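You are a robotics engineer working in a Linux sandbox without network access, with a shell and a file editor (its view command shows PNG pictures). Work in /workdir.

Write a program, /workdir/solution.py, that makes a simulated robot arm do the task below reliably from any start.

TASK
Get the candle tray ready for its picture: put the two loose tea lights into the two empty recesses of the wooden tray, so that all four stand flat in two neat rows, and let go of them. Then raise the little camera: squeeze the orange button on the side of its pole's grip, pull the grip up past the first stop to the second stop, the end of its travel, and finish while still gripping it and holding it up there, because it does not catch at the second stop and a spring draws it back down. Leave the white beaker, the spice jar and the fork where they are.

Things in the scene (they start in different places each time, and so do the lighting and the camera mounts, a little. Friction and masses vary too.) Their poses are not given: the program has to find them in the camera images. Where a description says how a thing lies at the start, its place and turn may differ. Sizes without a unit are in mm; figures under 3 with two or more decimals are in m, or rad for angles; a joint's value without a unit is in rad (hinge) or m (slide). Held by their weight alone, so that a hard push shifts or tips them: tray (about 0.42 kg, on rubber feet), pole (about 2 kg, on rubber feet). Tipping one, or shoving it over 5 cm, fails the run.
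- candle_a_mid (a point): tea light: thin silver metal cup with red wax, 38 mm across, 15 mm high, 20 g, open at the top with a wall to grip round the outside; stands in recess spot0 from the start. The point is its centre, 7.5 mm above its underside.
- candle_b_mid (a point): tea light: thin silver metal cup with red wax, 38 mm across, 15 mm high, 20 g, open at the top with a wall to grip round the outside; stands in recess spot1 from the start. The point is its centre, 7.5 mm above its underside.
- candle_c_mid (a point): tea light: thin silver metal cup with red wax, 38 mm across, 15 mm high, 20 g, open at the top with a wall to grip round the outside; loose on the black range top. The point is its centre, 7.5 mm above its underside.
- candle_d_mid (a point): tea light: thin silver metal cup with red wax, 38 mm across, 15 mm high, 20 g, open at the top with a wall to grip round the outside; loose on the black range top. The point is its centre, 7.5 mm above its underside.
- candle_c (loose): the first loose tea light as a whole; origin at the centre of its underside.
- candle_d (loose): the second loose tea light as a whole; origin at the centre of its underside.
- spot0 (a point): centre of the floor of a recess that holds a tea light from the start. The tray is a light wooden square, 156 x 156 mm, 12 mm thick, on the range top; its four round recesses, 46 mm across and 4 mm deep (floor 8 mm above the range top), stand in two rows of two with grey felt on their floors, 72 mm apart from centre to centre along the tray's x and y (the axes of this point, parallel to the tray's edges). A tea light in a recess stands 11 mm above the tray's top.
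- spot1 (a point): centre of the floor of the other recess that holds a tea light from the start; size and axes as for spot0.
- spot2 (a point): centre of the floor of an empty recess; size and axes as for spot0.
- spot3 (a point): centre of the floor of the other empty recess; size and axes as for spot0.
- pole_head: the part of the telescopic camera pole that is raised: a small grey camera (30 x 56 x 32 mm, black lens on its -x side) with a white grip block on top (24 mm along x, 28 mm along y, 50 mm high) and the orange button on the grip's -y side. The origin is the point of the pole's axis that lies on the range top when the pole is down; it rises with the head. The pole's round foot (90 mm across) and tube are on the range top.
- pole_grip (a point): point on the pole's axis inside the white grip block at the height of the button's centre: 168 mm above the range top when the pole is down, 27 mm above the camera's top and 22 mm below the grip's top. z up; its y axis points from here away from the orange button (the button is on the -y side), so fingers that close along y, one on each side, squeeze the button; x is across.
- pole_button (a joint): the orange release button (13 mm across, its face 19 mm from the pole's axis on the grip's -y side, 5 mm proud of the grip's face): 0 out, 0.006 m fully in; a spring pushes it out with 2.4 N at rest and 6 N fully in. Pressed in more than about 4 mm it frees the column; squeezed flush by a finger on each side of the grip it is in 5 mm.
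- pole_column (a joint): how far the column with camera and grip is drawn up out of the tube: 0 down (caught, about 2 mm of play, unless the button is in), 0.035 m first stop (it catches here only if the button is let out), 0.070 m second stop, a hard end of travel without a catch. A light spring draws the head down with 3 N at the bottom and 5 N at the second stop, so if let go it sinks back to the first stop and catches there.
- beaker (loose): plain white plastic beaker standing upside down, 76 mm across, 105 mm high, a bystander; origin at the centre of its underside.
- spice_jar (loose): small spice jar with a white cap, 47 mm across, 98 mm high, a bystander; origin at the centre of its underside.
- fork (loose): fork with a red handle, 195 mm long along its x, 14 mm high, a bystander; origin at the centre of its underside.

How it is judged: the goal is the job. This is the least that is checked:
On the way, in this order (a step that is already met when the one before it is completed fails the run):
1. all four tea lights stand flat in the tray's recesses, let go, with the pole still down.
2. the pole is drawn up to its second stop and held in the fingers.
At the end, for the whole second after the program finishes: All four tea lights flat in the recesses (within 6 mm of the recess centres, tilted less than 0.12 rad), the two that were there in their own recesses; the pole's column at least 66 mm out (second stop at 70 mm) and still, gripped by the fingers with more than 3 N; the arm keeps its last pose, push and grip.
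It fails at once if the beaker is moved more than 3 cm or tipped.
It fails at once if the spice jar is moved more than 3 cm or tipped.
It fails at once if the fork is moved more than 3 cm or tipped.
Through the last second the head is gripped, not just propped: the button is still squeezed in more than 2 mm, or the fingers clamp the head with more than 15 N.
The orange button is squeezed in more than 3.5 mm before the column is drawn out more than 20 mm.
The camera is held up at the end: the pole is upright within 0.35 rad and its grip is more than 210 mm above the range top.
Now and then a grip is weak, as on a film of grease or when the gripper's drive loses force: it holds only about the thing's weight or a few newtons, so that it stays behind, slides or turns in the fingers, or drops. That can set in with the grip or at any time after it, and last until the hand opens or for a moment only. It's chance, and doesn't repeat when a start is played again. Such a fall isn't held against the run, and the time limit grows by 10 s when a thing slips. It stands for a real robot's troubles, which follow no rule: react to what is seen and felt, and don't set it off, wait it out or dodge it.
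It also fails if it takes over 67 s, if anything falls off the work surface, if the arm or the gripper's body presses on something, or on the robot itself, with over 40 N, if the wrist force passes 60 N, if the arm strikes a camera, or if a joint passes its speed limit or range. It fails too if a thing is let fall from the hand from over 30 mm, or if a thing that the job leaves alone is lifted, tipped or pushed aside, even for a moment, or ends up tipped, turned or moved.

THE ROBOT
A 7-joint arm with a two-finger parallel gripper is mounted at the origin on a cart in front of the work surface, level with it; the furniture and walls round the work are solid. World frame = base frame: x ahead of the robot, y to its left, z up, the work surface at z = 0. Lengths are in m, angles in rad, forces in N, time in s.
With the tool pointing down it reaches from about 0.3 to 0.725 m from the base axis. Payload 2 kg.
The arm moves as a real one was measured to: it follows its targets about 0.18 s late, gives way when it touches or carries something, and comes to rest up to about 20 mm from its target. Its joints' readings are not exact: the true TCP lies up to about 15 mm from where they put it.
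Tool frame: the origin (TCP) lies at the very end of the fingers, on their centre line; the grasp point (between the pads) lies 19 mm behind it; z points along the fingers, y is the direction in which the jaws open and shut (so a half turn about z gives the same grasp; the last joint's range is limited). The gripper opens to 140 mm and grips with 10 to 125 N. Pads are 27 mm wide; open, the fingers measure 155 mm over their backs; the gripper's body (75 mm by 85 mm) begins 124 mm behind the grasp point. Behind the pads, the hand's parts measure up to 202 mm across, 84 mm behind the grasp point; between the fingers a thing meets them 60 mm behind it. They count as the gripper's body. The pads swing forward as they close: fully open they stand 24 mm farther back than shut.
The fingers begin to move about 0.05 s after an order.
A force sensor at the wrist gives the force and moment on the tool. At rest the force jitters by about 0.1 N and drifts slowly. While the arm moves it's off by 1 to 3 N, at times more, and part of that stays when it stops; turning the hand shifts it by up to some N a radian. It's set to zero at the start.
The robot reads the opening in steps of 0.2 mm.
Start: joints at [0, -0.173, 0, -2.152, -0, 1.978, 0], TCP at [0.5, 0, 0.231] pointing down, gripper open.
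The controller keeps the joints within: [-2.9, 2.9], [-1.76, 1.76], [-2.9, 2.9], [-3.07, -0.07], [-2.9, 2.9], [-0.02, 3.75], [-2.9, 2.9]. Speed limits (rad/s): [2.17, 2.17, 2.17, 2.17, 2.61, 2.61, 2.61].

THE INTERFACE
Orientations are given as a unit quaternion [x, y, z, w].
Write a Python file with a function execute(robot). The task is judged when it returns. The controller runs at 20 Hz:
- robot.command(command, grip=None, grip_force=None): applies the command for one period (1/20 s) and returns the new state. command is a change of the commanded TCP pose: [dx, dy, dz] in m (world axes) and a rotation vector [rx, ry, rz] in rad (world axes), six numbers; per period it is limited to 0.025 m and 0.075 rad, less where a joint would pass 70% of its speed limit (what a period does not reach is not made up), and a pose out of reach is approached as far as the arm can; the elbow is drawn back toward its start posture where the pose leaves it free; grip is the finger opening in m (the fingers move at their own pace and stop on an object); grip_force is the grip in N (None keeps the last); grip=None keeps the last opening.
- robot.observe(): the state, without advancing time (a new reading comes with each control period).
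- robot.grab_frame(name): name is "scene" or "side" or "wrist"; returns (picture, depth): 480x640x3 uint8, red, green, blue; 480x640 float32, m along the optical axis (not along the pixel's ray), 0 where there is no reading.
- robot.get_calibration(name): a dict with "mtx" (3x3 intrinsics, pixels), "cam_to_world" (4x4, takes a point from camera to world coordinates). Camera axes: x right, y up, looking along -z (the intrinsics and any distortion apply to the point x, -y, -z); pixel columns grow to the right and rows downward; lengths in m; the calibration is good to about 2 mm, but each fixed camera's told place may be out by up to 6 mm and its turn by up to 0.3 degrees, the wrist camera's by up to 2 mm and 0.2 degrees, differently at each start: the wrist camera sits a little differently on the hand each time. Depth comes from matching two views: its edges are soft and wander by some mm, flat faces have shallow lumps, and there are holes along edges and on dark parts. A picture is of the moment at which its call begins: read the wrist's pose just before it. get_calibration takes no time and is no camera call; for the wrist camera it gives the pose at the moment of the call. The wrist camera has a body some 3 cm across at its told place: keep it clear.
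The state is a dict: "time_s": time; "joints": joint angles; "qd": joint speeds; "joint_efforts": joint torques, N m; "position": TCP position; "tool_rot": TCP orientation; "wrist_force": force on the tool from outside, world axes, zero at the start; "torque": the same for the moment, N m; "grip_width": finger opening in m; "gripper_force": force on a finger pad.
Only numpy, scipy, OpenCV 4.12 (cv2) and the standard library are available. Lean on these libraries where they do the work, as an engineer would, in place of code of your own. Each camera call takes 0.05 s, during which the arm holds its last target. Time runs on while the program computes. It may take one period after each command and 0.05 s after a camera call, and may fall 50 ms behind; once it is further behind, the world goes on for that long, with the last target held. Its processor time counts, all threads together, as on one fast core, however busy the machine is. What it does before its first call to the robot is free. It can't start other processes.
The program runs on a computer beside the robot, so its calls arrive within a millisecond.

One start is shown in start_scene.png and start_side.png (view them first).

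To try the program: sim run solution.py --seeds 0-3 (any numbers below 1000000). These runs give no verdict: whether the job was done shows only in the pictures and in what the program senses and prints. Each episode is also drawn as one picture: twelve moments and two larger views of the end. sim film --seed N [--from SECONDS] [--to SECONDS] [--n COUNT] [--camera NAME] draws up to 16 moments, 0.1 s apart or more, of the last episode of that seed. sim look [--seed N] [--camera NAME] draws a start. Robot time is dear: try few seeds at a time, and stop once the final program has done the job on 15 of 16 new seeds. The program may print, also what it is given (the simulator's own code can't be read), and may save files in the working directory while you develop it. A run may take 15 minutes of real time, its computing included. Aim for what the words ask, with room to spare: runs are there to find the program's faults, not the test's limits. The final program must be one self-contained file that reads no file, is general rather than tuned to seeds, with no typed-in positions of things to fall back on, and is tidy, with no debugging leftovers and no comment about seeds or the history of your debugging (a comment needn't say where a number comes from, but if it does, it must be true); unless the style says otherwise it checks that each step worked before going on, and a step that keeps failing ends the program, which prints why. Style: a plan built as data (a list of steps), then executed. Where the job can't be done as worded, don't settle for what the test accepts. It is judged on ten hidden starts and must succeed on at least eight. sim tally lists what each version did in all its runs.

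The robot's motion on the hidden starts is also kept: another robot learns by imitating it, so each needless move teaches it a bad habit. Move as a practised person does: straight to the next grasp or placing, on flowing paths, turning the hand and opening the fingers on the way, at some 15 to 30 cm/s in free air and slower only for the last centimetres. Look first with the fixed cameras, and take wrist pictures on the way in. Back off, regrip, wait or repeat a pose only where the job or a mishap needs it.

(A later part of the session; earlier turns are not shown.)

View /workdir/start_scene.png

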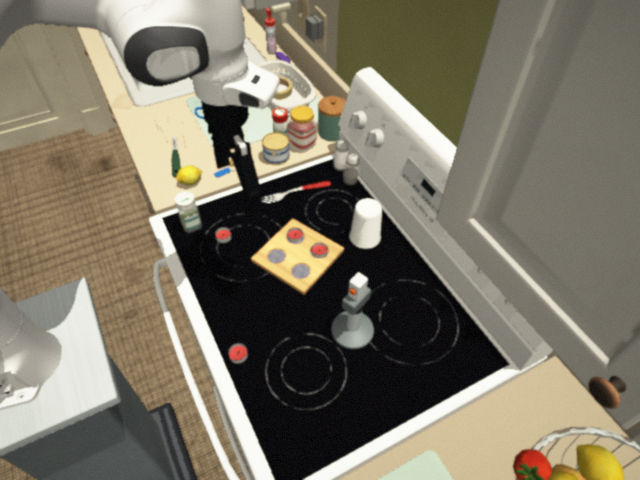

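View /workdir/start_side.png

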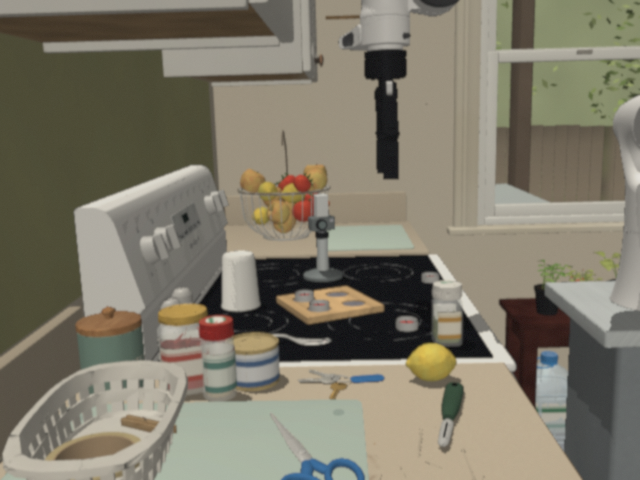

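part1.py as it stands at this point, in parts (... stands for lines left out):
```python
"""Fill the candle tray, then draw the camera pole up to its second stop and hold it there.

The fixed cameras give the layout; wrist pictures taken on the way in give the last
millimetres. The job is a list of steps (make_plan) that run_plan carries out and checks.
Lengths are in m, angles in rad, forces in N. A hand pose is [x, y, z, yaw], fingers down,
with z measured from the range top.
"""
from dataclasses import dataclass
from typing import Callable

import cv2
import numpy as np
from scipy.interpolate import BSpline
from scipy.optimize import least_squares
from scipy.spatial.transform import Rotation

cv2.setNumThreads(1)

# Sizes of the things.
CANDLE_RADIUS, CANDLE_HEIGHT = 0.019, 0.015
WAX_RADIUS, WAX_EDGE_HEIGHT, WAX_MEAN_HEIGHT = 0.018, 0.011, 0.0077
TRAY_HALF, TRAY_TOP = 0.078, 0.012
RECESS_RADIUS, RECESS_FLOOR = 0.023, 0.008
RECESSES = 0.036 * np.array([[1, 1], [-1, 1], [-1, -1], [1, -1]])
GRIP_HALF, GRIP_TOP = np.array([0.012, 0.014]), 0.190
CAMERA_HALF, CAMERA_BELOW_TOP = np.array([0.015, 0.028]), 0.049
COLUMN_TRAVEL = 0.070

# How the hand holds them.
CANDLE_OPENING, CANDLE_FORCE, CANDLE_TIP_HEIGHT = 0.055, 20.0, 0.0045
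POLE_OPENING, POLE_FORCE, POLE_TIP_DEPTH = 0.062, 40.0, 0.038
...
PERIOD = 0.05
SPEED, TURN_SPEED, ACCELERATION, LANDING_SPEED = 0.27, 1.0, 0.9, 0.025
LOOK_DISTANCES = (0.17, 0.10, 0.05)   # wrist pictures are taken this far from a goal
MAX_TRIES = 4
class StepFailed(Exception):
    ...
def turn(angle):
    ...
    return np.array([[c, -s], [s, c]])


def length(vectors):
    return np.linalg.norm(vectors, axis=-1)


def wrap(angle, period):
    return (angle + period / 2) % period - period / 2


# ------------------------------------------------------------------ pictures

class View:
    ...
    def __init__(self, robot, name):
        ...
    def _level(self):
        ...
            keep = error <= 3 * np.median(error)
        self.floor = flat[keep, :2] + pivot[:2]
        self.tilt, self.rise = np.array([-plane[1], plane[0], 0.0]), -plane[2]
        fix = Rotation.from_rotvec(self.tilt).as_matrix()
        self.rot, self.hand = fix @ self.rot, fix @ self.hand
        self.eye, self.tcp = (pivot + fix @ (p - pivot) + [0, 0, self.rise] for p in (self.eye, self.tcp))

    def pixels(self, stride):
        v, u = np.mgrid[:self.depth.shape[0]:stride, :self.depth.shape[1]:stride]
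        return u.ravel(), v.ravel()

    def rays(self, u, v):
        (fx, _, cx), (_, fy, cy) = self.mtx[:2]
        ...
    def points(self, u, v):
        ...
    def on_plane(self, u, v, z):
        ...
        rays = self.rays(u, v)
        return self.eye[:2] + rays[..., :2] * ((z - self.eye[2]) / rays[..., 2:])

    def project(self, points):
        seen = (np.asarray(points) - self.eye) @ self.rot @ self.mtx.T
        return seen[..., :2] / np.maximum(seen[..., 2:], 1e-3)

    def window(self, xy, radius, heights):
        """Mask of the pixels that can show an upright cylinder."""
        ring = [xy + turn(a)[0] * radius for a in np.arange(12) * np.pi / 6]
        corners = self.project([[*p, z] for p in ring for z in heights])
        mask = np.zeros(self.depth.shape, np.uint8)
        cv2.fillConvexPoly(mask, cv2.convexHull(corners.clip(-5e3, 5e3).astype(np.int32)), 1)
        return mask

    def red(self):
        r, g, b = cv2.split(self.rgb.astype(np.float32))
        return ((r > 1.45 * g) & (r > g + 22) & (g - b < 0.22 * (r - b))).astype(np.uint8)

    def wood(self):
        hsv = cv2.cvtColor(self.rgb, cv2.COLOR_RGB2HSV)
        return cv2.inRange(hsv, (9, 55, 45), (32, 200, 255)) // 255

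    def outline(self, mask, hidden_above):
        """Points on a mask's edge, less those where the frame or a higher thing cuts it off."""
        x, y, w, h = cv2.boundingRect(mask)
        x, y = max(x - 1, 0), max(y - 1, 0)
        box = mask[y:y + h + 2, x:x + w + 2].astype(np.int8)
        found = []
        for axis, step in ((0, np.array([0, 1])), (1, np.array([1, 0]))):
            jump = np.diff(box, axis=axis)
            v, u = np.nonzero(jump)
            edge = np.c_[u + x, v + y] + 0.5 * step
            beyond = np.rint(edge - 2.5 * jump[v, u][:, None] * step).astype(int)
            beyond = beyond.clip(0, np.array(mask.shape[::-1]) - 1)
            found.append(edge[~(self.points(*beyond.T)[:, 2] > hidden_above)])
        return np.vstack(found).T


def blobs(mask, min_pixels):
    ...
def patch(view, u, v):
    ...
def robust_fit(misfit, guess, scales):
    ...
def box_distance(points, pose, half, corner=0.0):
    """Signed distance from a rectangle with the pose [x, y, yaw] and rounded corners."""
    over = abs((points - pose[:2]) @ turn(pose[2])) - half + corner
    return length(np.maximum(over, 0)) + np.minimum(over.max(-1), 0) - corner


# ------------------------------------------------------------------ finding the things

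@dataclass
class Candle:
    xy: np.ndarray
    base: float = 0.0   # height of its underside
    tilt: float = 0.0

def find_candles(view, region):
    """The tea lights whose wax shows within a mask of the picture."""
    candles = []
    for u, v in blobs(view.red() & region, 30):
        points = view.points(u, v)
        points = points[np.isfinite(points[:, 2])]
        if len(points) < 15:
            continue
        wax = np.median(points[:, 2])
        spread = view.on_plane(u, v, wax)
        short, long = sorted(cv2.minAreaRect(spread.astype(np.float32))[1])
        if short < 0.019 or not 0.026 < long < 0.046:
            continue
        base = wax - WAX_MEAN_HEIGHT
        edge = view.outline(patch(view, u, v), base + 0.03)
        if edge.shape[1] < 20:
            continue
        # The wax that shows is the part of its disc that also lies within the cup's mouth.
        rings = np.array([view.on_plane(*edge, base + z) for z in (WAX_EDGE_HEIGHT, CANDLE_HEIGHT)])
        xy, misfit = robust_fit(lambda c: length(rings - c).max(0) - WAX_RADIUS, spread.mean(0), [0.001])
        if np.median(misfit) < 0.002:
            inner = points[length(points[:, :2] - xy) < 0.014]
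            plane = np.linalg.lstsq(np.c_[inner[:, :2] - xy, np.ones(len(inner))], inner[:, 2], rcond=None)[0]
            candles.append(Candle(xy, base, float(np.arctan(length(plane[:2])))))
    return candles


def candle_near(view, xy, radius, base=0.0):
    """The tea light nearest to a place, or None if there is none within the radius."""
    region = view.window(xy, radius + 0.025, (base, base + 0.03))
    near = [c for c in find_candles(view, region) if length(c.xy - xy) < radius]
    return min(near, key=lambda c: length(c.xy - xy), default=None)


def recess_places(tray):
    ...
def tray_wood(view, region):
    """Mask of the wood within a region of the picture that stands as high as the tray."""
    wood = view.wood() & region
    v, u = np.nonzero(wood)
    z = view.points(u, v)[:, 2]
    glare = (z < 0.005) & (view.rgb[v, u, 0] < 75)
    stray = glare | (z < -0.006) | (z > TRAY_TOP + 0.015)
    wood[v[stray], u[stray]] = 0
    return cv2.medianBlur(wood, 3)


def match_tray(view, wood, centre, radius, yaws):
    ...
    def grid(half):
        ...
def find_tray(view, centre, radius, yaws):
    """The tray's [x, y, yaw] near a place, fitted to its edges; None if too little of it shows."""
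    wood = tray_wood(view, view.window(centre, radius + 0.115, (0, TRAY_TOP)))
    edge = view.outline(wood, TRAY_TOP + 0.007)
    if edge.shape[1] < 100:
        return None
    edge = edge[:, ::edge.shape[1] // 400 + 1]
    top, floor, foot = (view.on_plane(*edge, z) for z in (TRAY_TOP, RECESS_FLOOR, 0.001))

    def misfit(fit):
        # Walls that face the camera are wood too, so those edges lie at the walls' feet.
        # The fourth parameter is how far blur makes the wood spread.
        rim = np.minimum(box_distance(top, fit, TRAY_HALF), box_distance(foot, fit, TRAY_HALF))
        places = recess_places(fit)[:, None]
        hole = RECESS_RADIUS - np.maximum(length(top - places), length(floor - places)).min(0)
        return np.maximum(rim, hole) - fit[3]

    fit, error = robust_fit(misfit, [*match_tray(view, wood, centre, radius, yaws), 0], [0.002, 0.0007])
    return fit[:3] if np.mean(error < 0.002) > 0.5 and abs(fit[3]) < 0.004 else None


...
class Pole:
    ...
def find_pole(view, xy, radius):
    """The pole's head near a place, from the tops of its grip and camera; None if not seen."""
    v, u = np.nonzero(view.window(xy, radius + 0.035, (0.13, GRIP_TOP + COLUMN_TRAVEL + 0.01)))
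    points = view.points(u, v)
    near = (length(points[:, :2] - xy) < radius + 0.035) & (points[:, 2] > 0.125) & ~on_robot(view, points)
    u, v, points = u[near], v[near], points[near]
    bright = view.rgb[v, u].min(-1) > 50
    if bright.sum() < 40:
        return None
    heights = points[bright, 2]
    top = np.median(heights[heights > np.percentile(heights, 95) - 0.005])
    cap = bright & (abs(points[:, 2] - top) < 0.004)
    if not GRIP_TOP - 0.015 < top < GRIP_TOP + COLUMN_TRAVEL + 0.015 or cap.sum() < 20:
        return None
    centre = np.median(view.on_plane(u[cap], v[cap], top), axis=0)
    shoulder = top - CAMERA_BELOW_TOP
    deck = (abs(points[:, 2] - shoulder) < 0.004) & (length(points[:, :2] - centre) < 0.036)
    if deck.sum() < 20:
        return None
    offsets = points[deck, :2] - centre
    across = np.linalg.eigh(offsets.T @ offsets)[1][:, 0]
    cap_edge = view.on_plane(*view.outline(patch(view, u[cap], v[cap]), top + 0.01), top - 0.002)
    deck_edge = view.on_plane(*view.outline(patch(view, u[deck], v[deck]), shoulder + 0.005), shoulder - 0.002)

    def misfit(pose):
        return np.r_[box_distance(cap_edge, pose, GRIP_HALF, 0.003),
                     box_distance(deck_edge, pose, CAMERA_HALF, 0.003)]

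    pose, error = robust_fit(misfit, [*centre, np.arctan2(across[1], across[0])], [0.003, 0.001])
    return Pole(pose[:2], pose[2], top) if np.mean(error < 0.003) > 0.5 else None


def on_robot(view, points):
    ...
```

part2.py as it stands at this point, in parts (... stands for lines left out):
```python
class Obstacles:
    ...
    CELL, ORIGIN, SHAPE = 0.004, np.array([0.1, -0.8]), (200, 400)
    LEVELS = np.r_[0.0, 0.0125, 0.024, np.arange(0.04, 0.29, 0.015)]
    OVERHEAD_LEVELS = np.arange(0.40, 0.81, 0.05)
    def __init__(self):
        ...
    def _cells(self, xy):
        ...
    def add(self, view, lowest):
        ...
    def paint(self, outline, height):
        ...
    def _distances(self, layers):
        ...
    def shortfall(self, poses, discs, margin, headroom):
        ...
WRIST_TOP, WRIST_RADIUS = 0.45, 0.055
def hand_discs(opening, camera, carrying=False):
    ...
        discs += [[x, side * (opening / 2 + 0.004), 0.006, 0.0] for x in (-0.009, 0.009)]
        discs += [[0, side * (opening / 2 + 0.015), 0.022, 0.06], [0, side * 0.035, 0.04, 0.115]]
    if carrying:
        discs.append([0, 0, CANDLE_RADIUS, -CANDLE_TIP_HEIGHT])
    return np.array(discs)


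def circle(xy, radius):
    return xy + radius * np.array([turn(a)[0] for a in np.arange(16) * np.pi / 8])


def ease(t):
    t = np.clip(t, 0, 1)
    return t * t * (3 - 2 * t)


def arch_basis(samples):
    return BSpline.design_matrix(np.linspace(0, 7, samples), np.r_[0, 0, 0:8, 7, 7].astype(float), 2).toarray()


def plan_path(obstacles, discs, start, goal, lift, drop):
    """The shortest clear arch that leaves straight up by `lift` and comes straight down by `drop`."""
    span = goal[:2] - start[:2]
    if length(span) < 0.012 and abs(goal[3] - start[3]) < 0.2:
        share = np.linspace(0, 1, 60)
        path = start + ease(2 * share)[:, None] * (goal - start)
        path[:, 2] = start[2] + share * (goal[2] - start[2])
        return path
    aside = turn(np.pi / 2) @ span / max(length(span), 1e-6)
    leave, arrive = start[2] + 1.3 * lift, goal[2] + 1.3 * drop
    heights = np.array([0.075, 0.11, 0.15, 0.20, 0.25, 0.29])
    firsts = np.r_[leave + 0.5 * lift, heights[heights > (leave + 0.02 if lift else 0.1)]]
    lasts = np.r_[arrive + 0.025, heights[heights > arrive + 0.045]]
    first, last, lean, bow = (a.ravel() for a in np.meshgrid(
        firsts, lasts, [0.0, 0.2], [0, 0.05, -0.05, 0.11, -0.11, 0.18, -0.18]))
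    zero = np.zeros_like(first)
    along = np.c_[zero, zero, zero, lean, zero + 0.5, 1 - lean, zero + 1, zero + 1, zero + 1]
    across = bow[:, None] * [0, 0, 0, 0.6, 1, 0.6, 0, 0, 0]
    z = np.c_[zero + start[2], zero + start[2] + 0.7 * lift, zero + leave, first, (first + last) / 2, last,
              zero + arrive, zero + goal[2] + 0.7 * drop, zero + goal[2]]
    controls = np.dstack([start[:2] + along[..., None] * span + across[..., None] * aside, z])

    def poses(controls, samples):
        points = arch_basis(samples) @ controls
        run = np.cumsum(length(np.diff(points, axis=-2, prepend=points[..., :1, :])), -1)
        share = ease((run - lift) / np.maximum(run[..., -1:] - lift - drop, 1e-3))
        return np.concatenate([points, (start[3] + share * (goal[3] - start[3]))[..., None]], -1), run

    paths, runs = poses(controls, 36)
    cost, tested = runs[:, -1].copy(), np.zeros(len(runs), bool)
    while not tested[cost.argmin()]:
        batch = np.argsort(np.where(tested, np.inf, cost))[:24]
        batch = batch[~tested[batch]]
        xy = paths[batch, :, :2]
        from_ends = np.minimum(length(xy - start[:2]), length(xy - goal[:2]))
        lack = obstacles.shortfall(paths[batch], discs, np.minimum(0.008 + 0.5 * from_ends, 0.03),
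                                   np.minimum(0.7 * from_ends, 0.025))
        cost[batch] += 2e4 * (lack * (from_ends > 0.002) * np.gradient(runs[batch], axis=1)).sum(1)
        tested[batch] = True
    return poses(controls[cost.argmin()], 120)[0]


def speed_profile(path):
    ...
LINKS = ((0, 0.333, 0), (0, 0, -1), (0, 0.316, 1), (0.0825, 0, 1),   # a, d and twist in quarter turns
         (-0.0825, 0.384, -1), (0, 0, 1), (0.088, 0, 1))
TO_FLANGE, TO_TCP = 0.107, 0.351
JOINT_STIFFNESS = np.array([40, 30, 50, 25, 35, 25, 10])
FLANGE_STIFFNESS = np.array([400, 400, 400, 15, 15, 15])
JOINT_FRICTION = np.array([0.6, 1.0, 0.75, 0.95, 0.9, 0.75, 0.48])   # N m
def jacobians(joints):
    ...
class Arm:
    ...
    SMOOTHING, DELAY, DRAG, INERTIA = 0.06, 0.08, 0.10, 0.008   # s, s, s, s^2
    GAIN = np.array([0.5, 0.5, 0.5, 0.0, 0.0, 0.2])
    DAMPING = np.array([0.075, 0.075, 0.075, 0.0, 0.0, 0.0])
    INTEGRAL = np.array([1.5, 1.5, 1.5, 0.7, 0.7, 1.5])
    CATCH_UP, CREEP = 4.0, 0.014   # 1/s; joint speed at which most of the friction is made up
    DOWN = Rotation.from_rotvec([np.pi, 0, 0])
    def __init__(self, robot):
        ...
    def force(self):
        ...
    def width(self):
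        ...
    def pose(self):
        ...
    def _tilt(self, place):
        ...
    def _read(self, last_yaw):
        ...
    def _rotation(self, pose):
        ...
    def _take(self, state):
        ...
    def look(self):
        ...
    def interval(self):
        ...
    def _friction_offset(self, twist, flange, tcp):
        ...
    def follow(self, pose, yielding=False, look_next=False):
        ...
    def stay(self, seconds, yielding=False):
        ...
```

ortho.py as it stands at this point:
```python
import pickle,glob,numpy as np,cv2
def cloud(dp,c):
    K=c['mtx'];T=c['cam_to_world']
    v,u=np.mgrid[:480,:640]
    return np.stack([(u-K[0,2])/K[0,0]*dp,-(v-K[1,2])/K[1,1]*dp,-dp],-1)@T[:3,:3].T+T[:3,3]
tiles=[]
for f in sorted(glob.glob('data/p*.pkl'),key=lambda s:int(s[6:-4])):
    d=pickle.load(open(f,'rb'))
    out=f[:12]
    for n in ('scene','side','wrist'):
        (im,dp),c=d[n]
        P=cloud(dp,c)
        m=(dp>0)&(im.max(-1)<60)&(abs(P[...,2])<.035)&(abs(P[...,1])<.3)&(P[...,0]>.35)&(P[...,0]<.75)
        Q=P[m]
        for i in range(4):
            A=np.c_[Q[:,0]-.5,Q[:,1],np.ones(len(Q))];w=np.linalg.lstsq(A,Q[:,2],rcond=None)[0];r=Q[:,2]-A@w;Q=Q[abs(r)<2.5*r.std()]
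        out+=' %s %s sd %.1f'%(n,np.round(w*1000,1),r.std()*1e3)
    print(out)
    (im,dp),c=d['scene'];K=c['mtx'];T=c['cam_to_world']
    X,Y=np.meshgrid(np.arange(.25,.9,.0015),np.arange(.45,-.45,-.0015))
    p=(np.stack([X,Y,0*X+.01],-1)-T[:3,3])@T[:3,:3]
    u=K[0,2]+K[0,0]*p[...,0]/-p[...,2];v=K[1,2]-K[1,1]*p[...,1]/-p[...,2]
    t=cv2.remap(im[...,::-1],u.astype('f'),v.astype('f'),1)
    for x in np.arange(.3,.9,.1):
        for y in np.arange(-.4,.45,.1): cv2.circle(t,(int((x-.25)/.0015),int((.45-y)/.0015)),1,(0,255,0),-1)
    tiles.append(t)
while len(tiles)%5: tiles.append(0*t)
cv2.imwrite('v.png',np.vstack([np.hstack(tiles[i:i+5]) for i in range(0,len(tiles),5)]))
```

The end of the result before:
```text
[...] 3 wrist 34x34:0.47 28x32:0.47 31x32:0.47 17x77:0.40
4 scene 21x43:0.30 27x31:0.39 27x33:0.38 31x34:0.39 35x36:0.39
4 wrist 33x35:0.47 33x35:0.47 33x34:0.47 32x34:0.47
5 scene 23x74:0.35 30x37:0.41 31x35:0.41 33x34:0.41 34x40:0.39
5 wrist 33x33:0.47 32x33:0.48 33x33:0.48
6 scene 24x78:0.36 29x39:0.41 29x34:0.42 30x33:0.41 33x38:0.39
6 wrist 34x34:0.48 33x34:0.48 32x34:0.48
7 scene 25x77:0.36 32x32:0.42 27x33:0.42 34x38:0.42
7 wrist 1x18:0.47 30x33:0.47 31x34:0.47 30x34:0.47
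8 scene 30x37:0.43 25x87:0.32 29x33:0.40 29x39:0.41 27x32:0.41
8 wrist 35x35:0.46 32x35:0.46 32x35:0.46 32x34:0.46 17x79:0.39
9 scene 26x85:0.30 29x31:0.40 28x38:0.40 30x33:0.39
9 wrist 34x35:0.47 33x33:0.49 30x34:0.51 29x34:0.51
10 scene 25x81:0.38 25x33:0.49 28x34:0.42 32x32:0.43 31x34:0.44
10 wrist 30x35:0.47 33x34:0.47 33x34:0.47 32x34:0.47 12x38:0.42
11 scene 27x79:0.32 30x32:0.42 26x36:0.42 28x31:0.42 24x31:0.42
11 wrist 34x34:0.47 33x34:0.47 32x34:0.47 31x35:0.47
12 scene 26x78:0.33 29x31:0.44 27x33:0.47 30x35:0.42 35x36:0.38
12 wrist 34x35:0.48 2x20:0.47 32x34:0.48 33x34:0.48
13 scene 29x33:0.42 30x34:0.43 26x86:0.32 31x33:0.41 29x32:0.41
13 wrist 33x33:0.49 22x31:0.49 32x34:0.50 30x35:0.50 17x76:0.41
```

```bash
cd /workdir; python3 - <<'E'
s=open('part1.py').read()
a=s.index("    def red(self):");b=s.index("    def outline(")
s=s[:a]+'''    def red(self, region):
        """Mask of the red pixels within a region."""
        v, u = np.nonzero(region & (self.rgb[..., 0] > 40))
        r, g, b = self.rgb[v, u].astype(np.float32).T
        mask = np.zeros_like(region)
        mask[v, u] = (r > 1.45 * g) & (r > g + 22) & (g - b < 0.22 * (r - b))
        return mask

    def wood(self, region):
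        """Mask of the wood-coloured pixels within a region."""
        return region & cv2.inRange(cv2.cvtColor(self.rgb, cv2.COLOR_RGB2HSV), (9, 55, 45), (32, 200, 255))

'''+s[b:]
s=s.replace("view.red() & region","view.red(region)").replace("view.wood() & region","view.wood(region)")
s=s.replace('''        if short < 0.019 or not 0.026 < long < 0.046:
            continue
''','''        r, g, _ = np.median(view.rgb[v, u], axis=0)
        if short < 0.021 or not 0.026 < long < 0.043 or g < 0.34 * r:   # the fork's handle: slim, deeper red
            continue
''')
a=s.index("        if np.median(misfit) < 0.002:");b=s.index("    return candles\n")
s=s[:a]+'''        if np.median(misfit) < 0.0007 + length(view.eye - [*xy, wax]) / view.mtx[0, 0]:
            candles.append(Candle(xy, base))
'''+s[b:]
s=s.replace("    tilt: float = 0.0\n","").replace("0.018, 0.011, 0.0077","0.0177, 0.011, 0.0077")
s=s.replace("RECESS_RADIUS, RECESS_FLOOR = 0.023, 0.008","RECESS_RADIUS, RECESS_FLOOR = 0.023, 0.0084   # the floor with its felt")
s=s.replace('''        ring = [xy + turn(a)[0] * radius for a in np.arange(12) * np.pi / 6]
        corners = self.project([[*p, z] for p in ring for z in heights])
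''','''        corners = self.project([[*p, z] for p in outline for z in heights])
''').replace('''    def window(self, xy, radius, heights):
        """Mask of the pixels that can show an upright cylinder."""''','''    def window(self, outline, heights):
        """Mask of the pixels that can show what lies within an outline, between two heights."""''')
s=s.replace("view.window(xy, radius + 0.025,","view.window(circle(xy, radius + 0.025),").replace("view.window(centre, radius + 0.115,","view.window(circle(centre, radius + 0.115),").replace("view.window(xy, radius + 0.035,","view.window(circle(xy, radius + 0.035),")
s=s.replace('''def wrap(angle, period):''','''def circle(xy, radius):
    angles = np.arange(16) * np.pi / 8
    return xy + radius * np.c_[np.cos(angles), np.sin(angles)]


def ease(t):
    t = np.clip(t, 0, 1)
    return t * t * (3 - 2 * t)


def wrap(angle, period):''')
s=s.replace('''    def pixels(self, stride):''','''    @property
    def yaw(self):
        return np.arctan2(self.hand[1, 0], self.hand[0, 0])

    def shift(self, xy):
        """Move everything in the view sideways."""
        self.eye[:2] += xy
        self.floor += xy

    def pixels(self, stride):''')
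open('part1.py','w').write(s)
s=open('part2.py').read()
a=s.index("def circle");b=s.index("def arch_basis");s=s[:a]+s[b:]
s=s.replace("if length(span) < 0.012 and abs(goal[3] - start[3]) < 0.2:","if not lift and length(span) < 0.012:")
open('part2.py','w').write(s)
E
cat > part3.py <<'E'


# ------------------------------------------------------------------ the job

class Job:
    """What is known of the scene, and the actions that the plan is made of."""

    def __init__(self, robot):
        self.robot, self.arm = robot, Arm(robot)
        self.obstacles = Obstacles()
        self.range_top = self.tray = self.pole = self.camera = None
        self.fixed_offset = np.zeros(2)   # from the fixed cameras' places to the arm's
        self.sight_error = np.zeros(2)    # of the wrist camera, along and across the hand
        self.filled, self.loose = set(), []
        self.last_place = self.arm.pose[:2]   # where a missing tea light was last known to be
        self.recess = None                # where the tea light in the hand is to go
        self.on_pole = self.raised = False

    # -- looking

    def survey(self):
        """Find the tray, the pole and the tea lights, and map what is in the way."""
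        scene, side, wrist = View(self.robot, "scene"), View(self.robot, "side"), self.arm.look()
        self.camera = (wrist.eye - wrist.tcp)[:2] @ turn(wrist.yaw)
        outline = cv2.convexHull(scene.floor.astype(np.float32))[:, 0]
        woods = list(blobs(tray_wood(scene, scene.window(outline, [TRAY_TOP])), 300))
        if woods:
            middle = scene.on_plane(*max(woods, key=lambda b: len(b[0])), TRAY_TOP).mean(0)
            self.tray = find_tray(scene, middle, 0.04, np.arange(15) * np.pi / 30)
        if self.tray is None:
            raise StepFailed("the tray is not to be seen")
        closer = find_tray(wrist, self.tray[:2], 0.035, [self.tray[2]])
        if closer is not None:
            self.fixed_offset, self.tray = closer[:2] - self.tray[:2], closer
        scene.shift(self.fixed_offset)
        side.shift(self.fixed_offset)
        self.range_top = outline + self.fixed_offset.astype(np.float32)

        candles = self.candles_in([wrist, scene])
        self.filled = {i for i, place in enumerate(recess_places(self.tray))
                       if any(length(c.xy - place) < 0.012 for c in candles)}
        self.loose = [c for c in candles if box_distance(c.xy, self.tray, TRAY_HALF) > 0]
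        if len(self.filled) < 2:
            raise StepFailed("the tea lights that stand in the tray are not to be seen")
        for view, lowest in ((side, 0.035), (scene, 0.005), (wrist, 0.003)):
            self.obstacles.add(view, lowest)
        self.paint_known()
        self.pole = self.spot_pole(scene) or self.spot_pole(side)
        if self.pole is None:
            raise StepFailed("the pole is not to be seen")

    def on_range(self, xy):
        return cv2.pointPolygonTest(self.range_top, (float(xy[0]), float(xy[1])), True) > -0.01

    def spot_pole(self, view):
        """The pole is the only thing within reach on the range top that is as high as its grip."""
        points = view.points(*view.pixels(2))
        tall = (abs(points[:, 2] - GRIP_TOP + 0.015) < 0.02) & (length(points[:, :2]) < 0.76)
        places = [xy for xy in points[tall & ~on_robot(view, points), :2] if self.on_range(xy)]
        return find_pole(view, np.median(places, axis=0), 0.02) if len(places) > 10 else None

    def candles_in(self, views):
        """The tea lights on the range top, each as the first view that shows it has it."""
        candles = []
        for view in views:
            region = np.ones(view.depth.shape, np.uint8)
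            candles += [c for c in find_candles(view, region)
                        if c.base < 0.035 and self.on_range(c.xy)
                        and all(length(c.xy - other.xy) > 0.025 for other in candles)]
        return candles

    def paint_known(self):
        """Put the tray and the tea lights into the height map at their true sizes."""
        corners = np.sign(RECESSES) @ turn(self.tray[2]).T
        self.obstacles.paint(self.tray[:2] + corners * (TRAY_HALF + 0.004), TRAY_TOP)
        for i in self.filled:
            self.obstacles.paint(circle(recess_places(self.tray)[i], CANDLE_RADIUS), RECESS_FLOOR + CANDLE_HEIGHT)
        for candle in self.loose:
            self.obstacles.paint(circle(candle.xy, CANDLE_RADIUS), candle.base + CANDLE_HEIGHT)

    def take_stock(self, candle):
        """Count a tea light as seated if it stands flat in a recess, or else as loose."""
        gaps = length(recess_places(self.tray) - candle.xy)
        recess = int(gaps.argmin())
        if gaps[recess] < 0.005 and candle.base < RECESS_FLOOR + 0.0013:
            self.filled.add(recess)
        elif recess not in self.filled or gaps[recess] > 0.015:
            self.loose = [c for c in self.loose if length(c.xy - candle.xy) > 0.025] + [candle]

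    def look_round(self):
        """Look for tea lights that have been hidden so far, or have got away."""
        wrist, scene = self.arm.look(), View(self.robot, "scene")
        scene.shift(self.fixed_offset)
        tray = find_tray(wrist, self.tray[:2], 0.02, [self.tray[2]])
        self.tray = self.tray if tray is None else tray
        for candle in self.candles_in([wrist, scene]):
            self.take_stock(candle)
        self.paint_known()

    # -- moving

    def best_yaw(self, place, opening, choices=None, near=None):
        """The yaw with the least turning that keeps the hand clear of things at a place."""
        near = self.arm.target[3] if near is None else near
        yaws = near + np.arange(-30, 31) * np.pi / 30 if choices is None else choices
        yaws = yaws[abs(yaws - np.arctan2(place[1], place[0])) < 2.5]   # the last joint's range
        poses = np.c_[np.tile(place, (len(yaws), 1)), yaws]
        lack = self.obstacles.shortfall(poses, hand_discs(opening, self.camera), 0.018, 0.0)
        return yaws[np.argmin(abs(yaws - near) + 0.5 * abs(wrap(self.pole.yaw - yaws, np.pi)) + 8e3 * lack)]

    def halt(self):
        """Come to rest where the hand is."""
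        self.arm.target = self.arm.pose
        self.arm.stay(0.25, yielding=True)

    def travel(self, goal, drop=0.0, look=None, gate=0.0, tolerance=0.003, straight=False):
        """Move the hand to a goal along a clear arch that ends straight down.

        `look(view, goal)` corrects the goal from the wrist pictures taken on the way in, or gives
        None. The hand passes the height `gate` above the goal only when it is lined up within
        `tolerance`. It stops early if it touches something on the way down.
        """
        arm, carrying = self.arm, self.recess is not None
        lift = 0.0 if straight or arm.target[2] > 0.05 else 0.02
        discs = hand_discs(2 * CANDLE_RADIUS if carrying else arm.opening, self.camera, carrying)
        path, run, limit = speed_profile(plan_path(self.obstacles, discs, arm.target, goal, lift, drop))
        looks = list(LOOK_DISTANCES) if look else []
        planned, shift, sighted = goal, np.zeros(4), not look
        gone = speed = waited = 0.0
        while True:
            dt, left = arm.interval(), run[-1] - gone
            off = arm.pose - goal
            lined_up = sighted and length(off[:2]) < tolerance * (1 + waited) and abs(off[3]) < 0.1
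            speed = min(speed + ACCELERATION * dt, np.interp(gone, run, limit))
            if not lined_up and left > gate - 0.001 and not straight:
                speed = min(speed, 5 * max(left - gate, 0))
            gone = min(gone + speed * dt, run[-1])
            waited += dt * (speed < 0.01 or left == 0)
            if gone >= lift:
                shift += (0.35 * (goal - planned - shift)).clip(-TURN_SPEED * dt, TURN_SPEED * dt)
            due = bool(looks) and gone >= lift and (length(off[:3]) < looks[0] or left < gate + 0.005)
            arm.follow([np.interp(gone, run, column) for column in path.T] + shift, look_next=due)

            if carrying and arm.width < 2 * CANDLE_RADIUS - 0.006:
                raise StepFailed("the tea light slipped out of the fingers")
            jolt = arm.force - arm.usual_force
            if length(jolt) > 12:
                raise StepFailed("the hand ran into something")
            if left < drop and jolt[2] > 3.5:
                arm.target[2] = arm.pose[2]
                return arm.pose - goal
            if due:
                looks = [d for d in looks[1:] if d < length(off[:3]) - 0.025]
                better = look(arm.look(), goal)
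                goal = goal if better is None else better
                sighted = better is not None and not looks
                if not looks and not sighted:
                    looks = [0.0]
            if left == 0 and lined_up and abs(arm.pose[2] - goal[2]) < 0.0012 * (1 + 2 * waited):
                return arm.pose - goal
            if waited > 1.2:
                raise StepFailed("the hand could not line up" if sighted else "the goal is not where it was seen")

    def squeeze(self, width, force):
        """Close the fingers on a thing of this width, slowly for the last millimetres."""
        arm = self.arm
        arm.grip_force = force
        for opening in width + np.array([0.010, 0.005, 0.0, -0.005]):
            arm.opening = opening
            arm.follow(arm.target, yielding=True)
        arm.opening = 0.0
        for _ in range(8):
            before = arm.width
            arm.follow(arm.target, yielding=True)
            if abs(arm.width - before) < 0.0003 and arm.state["gripper_force"] > 0.5 * force:
                break

    # -- the tea lights

    def search(self):
        """Look for a missing tea light from where the hand is, then from higher up."""
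        self.look_round()
        for xy in (self.last_place, self.tray[:2]):
            if self.loose or len(self.filled) == 4:
                return
            place = np.array([*xy, GRIP_TOP + 0.04])
            self.travel(np.r_[place, self.best_yaw(place, CANDLE_OPENING)], tolerance=0.01)
            self.look_round()
        if not self.loose and len(self.filled) < 4:
            raise StepFailed("no loose tea light is to be seen standing upright")

    def next_pair(self):
        """The loose tea light and the empty recess that make the shortest way through the job."""
        places = recess_places(self.tray)
        empty = [i for i in range(4) if i not in self.filled]

        def way(order):
            stops = [xy for candle, recess in zip(*order) for xy in (candle.xy, places[recess])]
            return length(np.diff([self.arm.target[:2], *stops, self.pole.xy], axis=0)).sum()

        candles, recesses = min(product(permutations(self.loose), permutations(empty)), key=way)
        return candles[0], recesses[0]

    def pick_candle(self):
        arm = self.arm
        arm.opening = CANDLE_OPENING
        if not self.loose:
            self.search()
            if not self.loose:
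                return
        candle, recess = self.next_pair()
        self.loose = [c for c in self.loose if c is not candle]
        self.last_place = candle.xy

        def grasp(near):
            self.paint_known()
            self.obstacles.paint(circle(candle.xy, CANDLE_RADIUS + 0.007), 0.0)
            place = np.array([*candle.xy, max(candle.base, 0) + CANDLE_TIP_HEIGHT])
            yaw = self.best_yaw(place, CANDLE_OPENING, near=near)
            return np.r_[place[:2] - turn(yaw) @ self.sight_error, place[2], yaw]

        def look(view, goal):
            nonlocal candle
            seen = candle_near(view, candle.xy, 0.025, candle.base)
            if seen is None:
                return None
            candle = seen
            if length(view.tcp - goal[:3]) > 0.07:
                self.obstacles.add(view, 0.003)
                return grasp(goal[3])
            return np.r_[candle.xy - turn(goal[3]) @ self.sight_error,
                         max(candle.base, 0) + CANDLE_TIP_HEIGHT, goal[3]]

        goal = grasp(arm.target[3])
        astride = length((goal - arm.target)[:2]) < 0.008 and abs(goal[3] - arm.target[3]) < 0.15
        off = self.travel(goal, 0.025, look, gate=0.014, tolerance=0.004, straight=astride)
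        if off[2] > 0.006:
            raise StepFailed("the fingers landed on something beside the tea light")
        self.squeeze(2 * CANDLE_RADIUS, CANDLE_FORCE)
        if abs(arm.width - 2 * CANDLE_RADIUS) > 0.004:
            raise StepFailed(f"the fingers closed to {arm.width * 1000:.0f} mm, not on the tea light")
        self.recess = recess

    def place_candle(self):
        arm, recess = self.arm, self.recess
        in_hand, hang = np.zeros(2), CANDLE_TIP_HEIGHT   # its place in the hand, and under the TCP

        def over_recess(yaw):
            return np.r_[recess_places(self.tray)[recess] - turn(yaw) @ in_hand, RECESS_FLOOR + hang, yaw]

        def look(view, goal):
            nonlocal in_hand, hang
            held = candle_near(view, view.tcp[:2], 0.015, view.tcp[2] - hang)
            if held is not None:
                in_hand, hang = (held.xy - view.tcp[:2]) @ turn(view.yaw), view.tcp[2] - held.base
                self.sight_error[1] = np.clip(in_hand[1], -0.003, 0.003)   # the fingers centre it
            tray = find_tray(view, self.tray[:2], 0.015, [self.tray[2]])
            if tray is None:
                return None
            self.tray = tray
            return over_recess(goal[3])

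        goal = over_recess(self.best_yaw(over_recess(0)[:3], CANDLE_OPENING))
        off = self.travel(goal, 0.025, look, gate=0.006, tolerance=0.0018)
        if off[2] > 0.02:
            raise StepFailed("something is in the way above the recess")
        self.let_go()
        candle = candle_near(arm.look(), arm.pose[:2], 0.03, RECESS_FLOOR)
        if candle is not None:
            self.take_stock(candle)
            self.paint_known()
        if recess not in self.filled:
            raise StepFailed("the tea light does not stand flat in its recess")

    def let_go(self):
        self.arm.opening, self.recess, self.last_place = CANDLE_OPENING, None, self.arm.pose[:2]
        self.arm.stay(0.15, yielding=True)

    def recover_candle(self):
        """Stop and, unless the tea light is still held, open the fingers and see where it is."""
        self.halt()
        if self.recess is None or self.arm.width < 2 * CANDLE_RADIUS - 0.006:
            self.let_go()
            self.look_round()

    # -- the pole

    def grip_pole(self):
        arm = self.arm
        arm.opening = POLE_OPENING

        def grasp(near):
            place = np.array([*self.pole.xy, self.pole.top - POLE_TIP_DEPTH])
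            yaw = near + wrap(self.pole.yaw - near, np.pi)
            return np.r_[place[:2] - turn(yaw) @ self.sight_error, place[2], yaw]

        def look(view, goal):
            pole = find_pole(view, self.pole.xy, 0.02)
            if pole is None:
                return None
            self.pole = pole
            return grasp(goal[3])

        goal = grasp(arm.target[3])
        goal = grasp(self.best_yaw(goal[:3], POLE_OPENING, goal[3] + np.pi * np.array([-1, 0, 1])))
        astride = length((goal - arm.target)[:2]) < 0.008 and abs(goal[3] - arm.target[3]) < 0.15
        off = self.travel(goal, POLE_TIP_DEPTH + 0.012, look, gate=POLE_TIP_DEPTH + 0.002, tolerance=0.006,
                          straight=astride)
        if off[2] > 0.006:
            raise StepFailed("the fingers landed on the pole's head")
        self.squeeze(2 * GRIP_HALF[1] + 0.005, POLE_FORCE)
        self.check_button()
        self.on_pole = True

    def check_button(self):
        """With the button flush, the fingers stand the grip's own width apart."""
        if abs(self.arm.width - 2 * GRIP_HALF[1]) > 0.0015:
            raise StepFailed(f"the fingers are {self.arm.width * 1000:.1f} mm apart, not squeezing the button")
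        if self.arm.state["gripper_force"] < 0.4 * POLE_FORCE:
            raise StepFailed("the fingers have too little force on the grip")

    def raise_pole(self):
        """Pull up until the end stop is felt, then see that the head is up and firmly held."""
        arm = self.arm
        start, to_go = arm.pose, GRIP_TOP + COLUMN_TRAVEL - self.pole.top
        gone = speed = 0.0
        pulls = []
        while True:
            speed = min(speed + ACCELERATION * PERIOD, 0.16, 0.015 + 3 * max(to_go - gone, 0))
            gone += speed * PERIOD
            arm.follow(start + [0, 0, gone, 0])
            self.check_button()
            risen, pull = arm.pose[2] - start[2], -arm.force[2]
            if risen < to_go - 0.004:
                pulls.append(pull)
            elif pull > np.median(pulls[-6:]) + STOP_PULL:
                break
            if gone > to_go + 0.025:
                raise StepFailed("the end stop was not felt: the grip slides in the fingers")
        arm.stay(0.3, yielding=True)
        view = arm.look()
        pole = find_pole(view, view.tcp[:2], 0.015)
        self.check_button()
        if pole is None or pole.top < GRIP_TOP + COLUMN_TRAVEL - 0.003:
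            raise StepFailed("the head is not at the second stop")
        if pole.top - view.tcp[2] < POLE_TIP_DEPTH - 0.007:
            raise StepFailed("the fingers have slid up the grip")
        self.raised = True

    def recover_pole(self):
        """Bring the head down until the pole carries it, let go and see where it is."""
        arm = self.arm
        self.halt()
        if self.on_pole and arm.width > GRIP_HALF[1]:
            resting, lowest = arm.force[2], GRIP_TOP - POLE_TIP_DEPTH
            while arm.target[2] > lowest and arm.force[2] < resting + 11:
                arm.follow(arm.target - [0, 0, min(0.005, arm.target[2] - lowest), 0])
            arm.stay(0.2, yielding=True)
            arm.target = arm.pose
        self.on_pole, arm.opening = False, POLE_OPENING
        arm.stay(0.25, yielding=True)
        self.pole = find_pole(arm.look(), self.pole.xy, 0.03) or self.pole


STOP_PULL = 3.0

# ------------------------------------------------------------------ the plan

@dataclass
class Step:
    name: str
    act: Callable
    done: Callable
    recover: Callable = lambda: None


def make_plan(job):
    plan = [Step("survey the range top", job.survey, lambda: job.pole is not None)]
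    for count, which in ((3, "first"), (4, "second")):
        plan += [Step(f"pick up the {which} tea light", job.pick_candle,
                      lambda n=count: len(job.filled) >= n or job.recess is not None, job.recover_candle),
                 Step(f"set the {which} tea light in its recess", job.place_candle,
                      lambda n=count: len(job.filled) >= n, job.recover_candle)]
    return plan + [Step("grip the pole and squeeze its button", job.grip_pole, lambda: job.on_pole, job.recover_pole),
                   Step("draw the pole up to its second stop", job.raise_pole, lambda: job.raised, job.recover_pole)]


def run_plan(plan):
    """Carry out the first step that is not done, until all are or one has failed too often."""
    failures = Counter()
    while step := next((s for s in plan if not s.done()), None):
        try:
            step.act()
        except StepFailed as why:
            failures[step.name] += 1
            print(f"Failed to {step.name}: {why}.")
            with suppress(StepFailed):
                step.recover()
            if failures[step.name] == MAX_TRIES:
                print(f"Giving up: could not {step.name} in {MAX_TRIES} tries.")
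                return
    print("Done: four tea lights stand in the tray and the camera is held at the second stop.")


def execute(robot):
    run_plan(make_plan(Job(robot)))
E
sed -i 's/^from dataclasses import dataclass/from collections import Counter\nfrom contextlib import suppress\nfrom dataclasses import dataclass\nfrom itertools import permutations, product/' part1.py
cat > devtail.py <<'E'

import pickle, time, traceback
class Rec:
    def __init__(s,r): s.r=r;s.log=[];s.pics=[];s.ev=[];s.job=None
    def observe(s): return s.r.observe()
    def get_calibration(s,n): s.c=s.r.get_calibration(n);return s.c
    def grab_frame(s,n):
        st=s.r.observe();f=s.r.grab_frame(n);s.pics.append((n,st,s.c,f));return f
    def command(s,c,**k):
        st=s.r.command(c,**k);a=s.job.arm;s.log.append((st,np.array(c),k,a.target.copy(),a.pose,a.error.copy(),a.commanded.copy()));return st
def _trace(rec,name,fmt):
    f=globals()[name]
    def g(*a,**k):
        t=time.process_time();r=f(*a,**k);rec.ev.append('%.2f   %s %s (%.0f ms)'%(rec.observe()['time_s'],name,fmt(r),(time.process_time()-t)*1e3));return r
    globals()[name]=g
def _meth(rec,name):
    f=getattr(Job,name)
    def g(self,*a,**k):
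        rec.ev.append('%.2f %s %s'%(rec.observe()['time_s'],name,np.round(a[0]*1000,1) if name=='travel' else ''))
        try: r=f(self,*a,**k)
        except StepFailed as e: rec.ev.append('%.2f FAIL %s %s'%(rec.observe()['time_s'],name,e));raise
        if r is not None: rec.ev.append('%.2f   arrived off %s at %s'%(rec.observe()['time_s'],np.round(r*1000,1),np.round(self.arm.pose*1000,1)))
        return r
    setattr(Job,name,g)
def execute(robot):
    np.set_printoptions(suppress=True,precision=1,linewidth=200)
    rec=Rec(robot);job=rec.job=Job(rec)
    _trace(rec,'candle_near',lambda c:c and '%s b%.1f'%(c.xy*1000,c.base*1000));_trace(rec,'find_tray',lambda t:None if t is None else t*1000)
    _trace(rec,'find_pole',lambda p:p and '%s yaw %.1f top %.1f'%(p.xy*1000,np.degrees(wrap(p.yaw+1,np.pi)-1),p.top*1000));_trace(rec,'plan_path',lambda p:'apex %.0f len %.0f'%(p[:,2].max()*1000,length(np.diff(p[:,:3],axis=0)).sum()*1000))
    for n in 'survey travel pick_candle place_candle grip_pole raise_pole recover_candle recover_pole look_round'.split(): _meth(rec,n)
    try: run_plan(make_plan(job))
    except Exception: print(traceback.format_exc())
    tag='%03d_%03d'%(abs(job.tray[0])*1000,abs(job.pole.xy[1])*1000)
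    print('tag',tag,'end %.2f'%robot.observe()['time_s'],'sight',job.sight_error*1000)
    pickle.dump(dict(log=rec.log,pics=rec.pics,ev=rec.ev,height=job.obstacles.height,over=job.obstacles.overhead),open('/workdir/exp/r_%s.pkl'%tag,'wb'))
E
cat > build.sh <<'E'
cat part1.py part2.py part3.py > solution.py; cat solution.py devtail.py > dev.py
E
sh build.sh
cat > ts.py <<'E'
import pickle,glob,time,numpy as np,cv2
from solution import *
np.set_printoptions(suppress=True,precision=1,linewidth=200)
class Fake:
    def __init__(s,d): s.d=d
    def observe(s): return s.d['state']
    def get_calibration(s,n): return s.d[n][1]
    def grab_frame(s,n): return s.d[n][0]
tiles=[]
for f in sorted(glob.glob('data/p*.pkl'),key=lambda s:int(s[6:-4])):
    j=Job(Fake(pickle.load(open(f,'rb'))));t=time.time();j.survey();t=time.time()-t
    ob=j.obstacles;im=cv2.applyColorMap((np.sqrt(ob.height.clip(0,.2)/.2)*255).astype(np.uint8),cv2.COLORMAP_JET);im[ob.height==0]=0;im[ob.overhead<.7]|=np.uint8(96)
    im=cv2.resize(im,None,fx=2,fy=2,interpolation=0);px=lambda xy:(((xy-ob.ORIGIN)/ob.CELL*2)[...,::-1]).astype(np.int32)
    def draw(g,o):
        for d in hand_discs(o,j.camera)[[1,4,5,8,9]]: cv2.circle(im,tuple(px(g[:2]+turn(g[3])@d[:2]).tolist()),int(d[2]/.002),(255,255,255))
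    msg='';t1=time.time()
    def go(g,lift,drop,carry,o=.055):
        global msg
        p=plan_path(ob,hand_discs(o,j.camera,carry),j.arm.target,g,lift,drop);j.arm.target=g;cv2.polylines(im,[px(p[:,:2])],False,(255,0,255));draw(g,o);msg+=' |yaw %.1f apex %.0f'%(g[3],p[:,2].max()*1000)
    nl=len(j.loose)
    while j.loose:
        c,r=j.next_pair();j.loose=[k for k in j.loose if k is not c];ob.paint(circle(c.xy,.026),0);pl=np.r_[c.xy,.0045];go(np.r_[pl,j.best_yaw(pl,.055)],.02*(j.arm.target[2]<.05),.025,False)
        pl=np.r_[recess_places(j.tray)[r],.013];go(np.r_[pl,j.best_yaw(pl,.055)],.02,.025,True,.038);j.filled.add(r);j.paint_known()
    pl=np.r_[j.pole.xy,.152];y=j.arm.target[3]+wrap(j.pole.yaw-j.arm.target[3],np.pi);go(np.r_[pl,j.best_yaw(pl,.062,y+np.pi*np.array([-1,0,1]))],.02,.05,False,.062)
    print(len(tiles),'%.2fs %.2fs'%(t,time.time()-t1),nl,msg);tiles.append(im[90:400,140:600].copy())
while len(tiles)%4: tiles.append(0*tiles[0])
cv2.imwrite('v.png',np.vstack([np.hstack(tiles[i:i+4]) for i in range(0,len(tiles),4)]))
E
OMP_NUM_THREADS=1 python3 ts.py
```

View /workdir/v.png

```text
0 0.26s 0.11s 2  |yaw -0.0 apex 230 |yaw -0.0 apex 66 |yaw -0.0 apex 72 |yaw -0.2 apex 74 |yaw -1.1 apex 232
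1 0.21s 0.05s 1  |yaw 0.0 apex 230 |yaw 0.0 apex 66 |yaw -1.3 apex 233
2 0.19s 0.06s 2  |yaw -0.0 apex 230 |yaw -0.0 apex 66 |yaw -0.0 apex 72 |yaw -0.3 apex 66 |yaw -0.9 apex 234
3 0.18s 0.07s 2  |yaw 0.0 apex 230 |yaw 0.0 apex 66 |yaw -0.9 apex 72 |yaw -0.9 apex 74 |yaw -1.1 apex 234
4 0.19s 0.06s 2  |yaw -1.0 apex 230 |yaw -1.0 apex 66 |yaw -1.0 apex 59 |yaw -1.0 apex 74 |yaw -0.9 apex 232
5 0.19s 0.06s 2  |yaw 0.0 apex 230 |yaw 0.0 apex 66 |yaw 0.0 apex 72 |yaw 0.0 apex 66 |yaw -1.0 apex 232
6 0.18s 0.06s 2  |yaw -0.0 apex 230 |yaw -0.0 apex 66 |yaw -0.0 apex 72 |yaw -0.1 apex 66 |yaw -0.9 apex 232
7 0.29s 0.11s 2  |yaw -0.0 apex 230 |yaw -0.0 apex 66 |yaw -0.0 apex 72 |yaw -0.3 apex 102 |yaw -1.1 apex 234
8 0.22s 0.07s 2  |yaw -0.5 apex 230 |yaw -0.5 apex 74 |yaw -0.5 apex 59 |yaw -0.5 apex 74 |yaw -0.9 apex 232
9 0.20s 0.07s 2  |yaw 0.0 apex 230 |yaw 0.0 apex 66 |yaw 0.0 apex 59 |yaw 0.0 apex 66 |yaw -0.4 apex 236
10 0.20s 0.10s 2  |yaw 0.0 apex 230 |yaw 0.0 apex 66 |yaw 0.0 apex 72 |yaw 0.0 apex 66 |yaw -1.3 apex 232
11 0.21s 0.09s 2  |yaw 0.0 apex 230 |yaw 0.0 apex 66 |yaw 0.0 apex 72 |yaw 0.0 apex 74 |yaw -1.3 apex 232
12 0.24s 0.08s 2  |yaw -0.0 apex 230 |yaw -0.0 apex 66 |yaw -0.0 apex 72 |yaw -0.1 apex 66 |yaw -1.1 apex 232
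13 0.20s 0.08s 2  |yaw 0.0 apex 230 |yaw 0.0 apex 66 |yaw 0.0 apex 59 |yaw 0.0 apex 66 |yaw -0.3 apex 232
```

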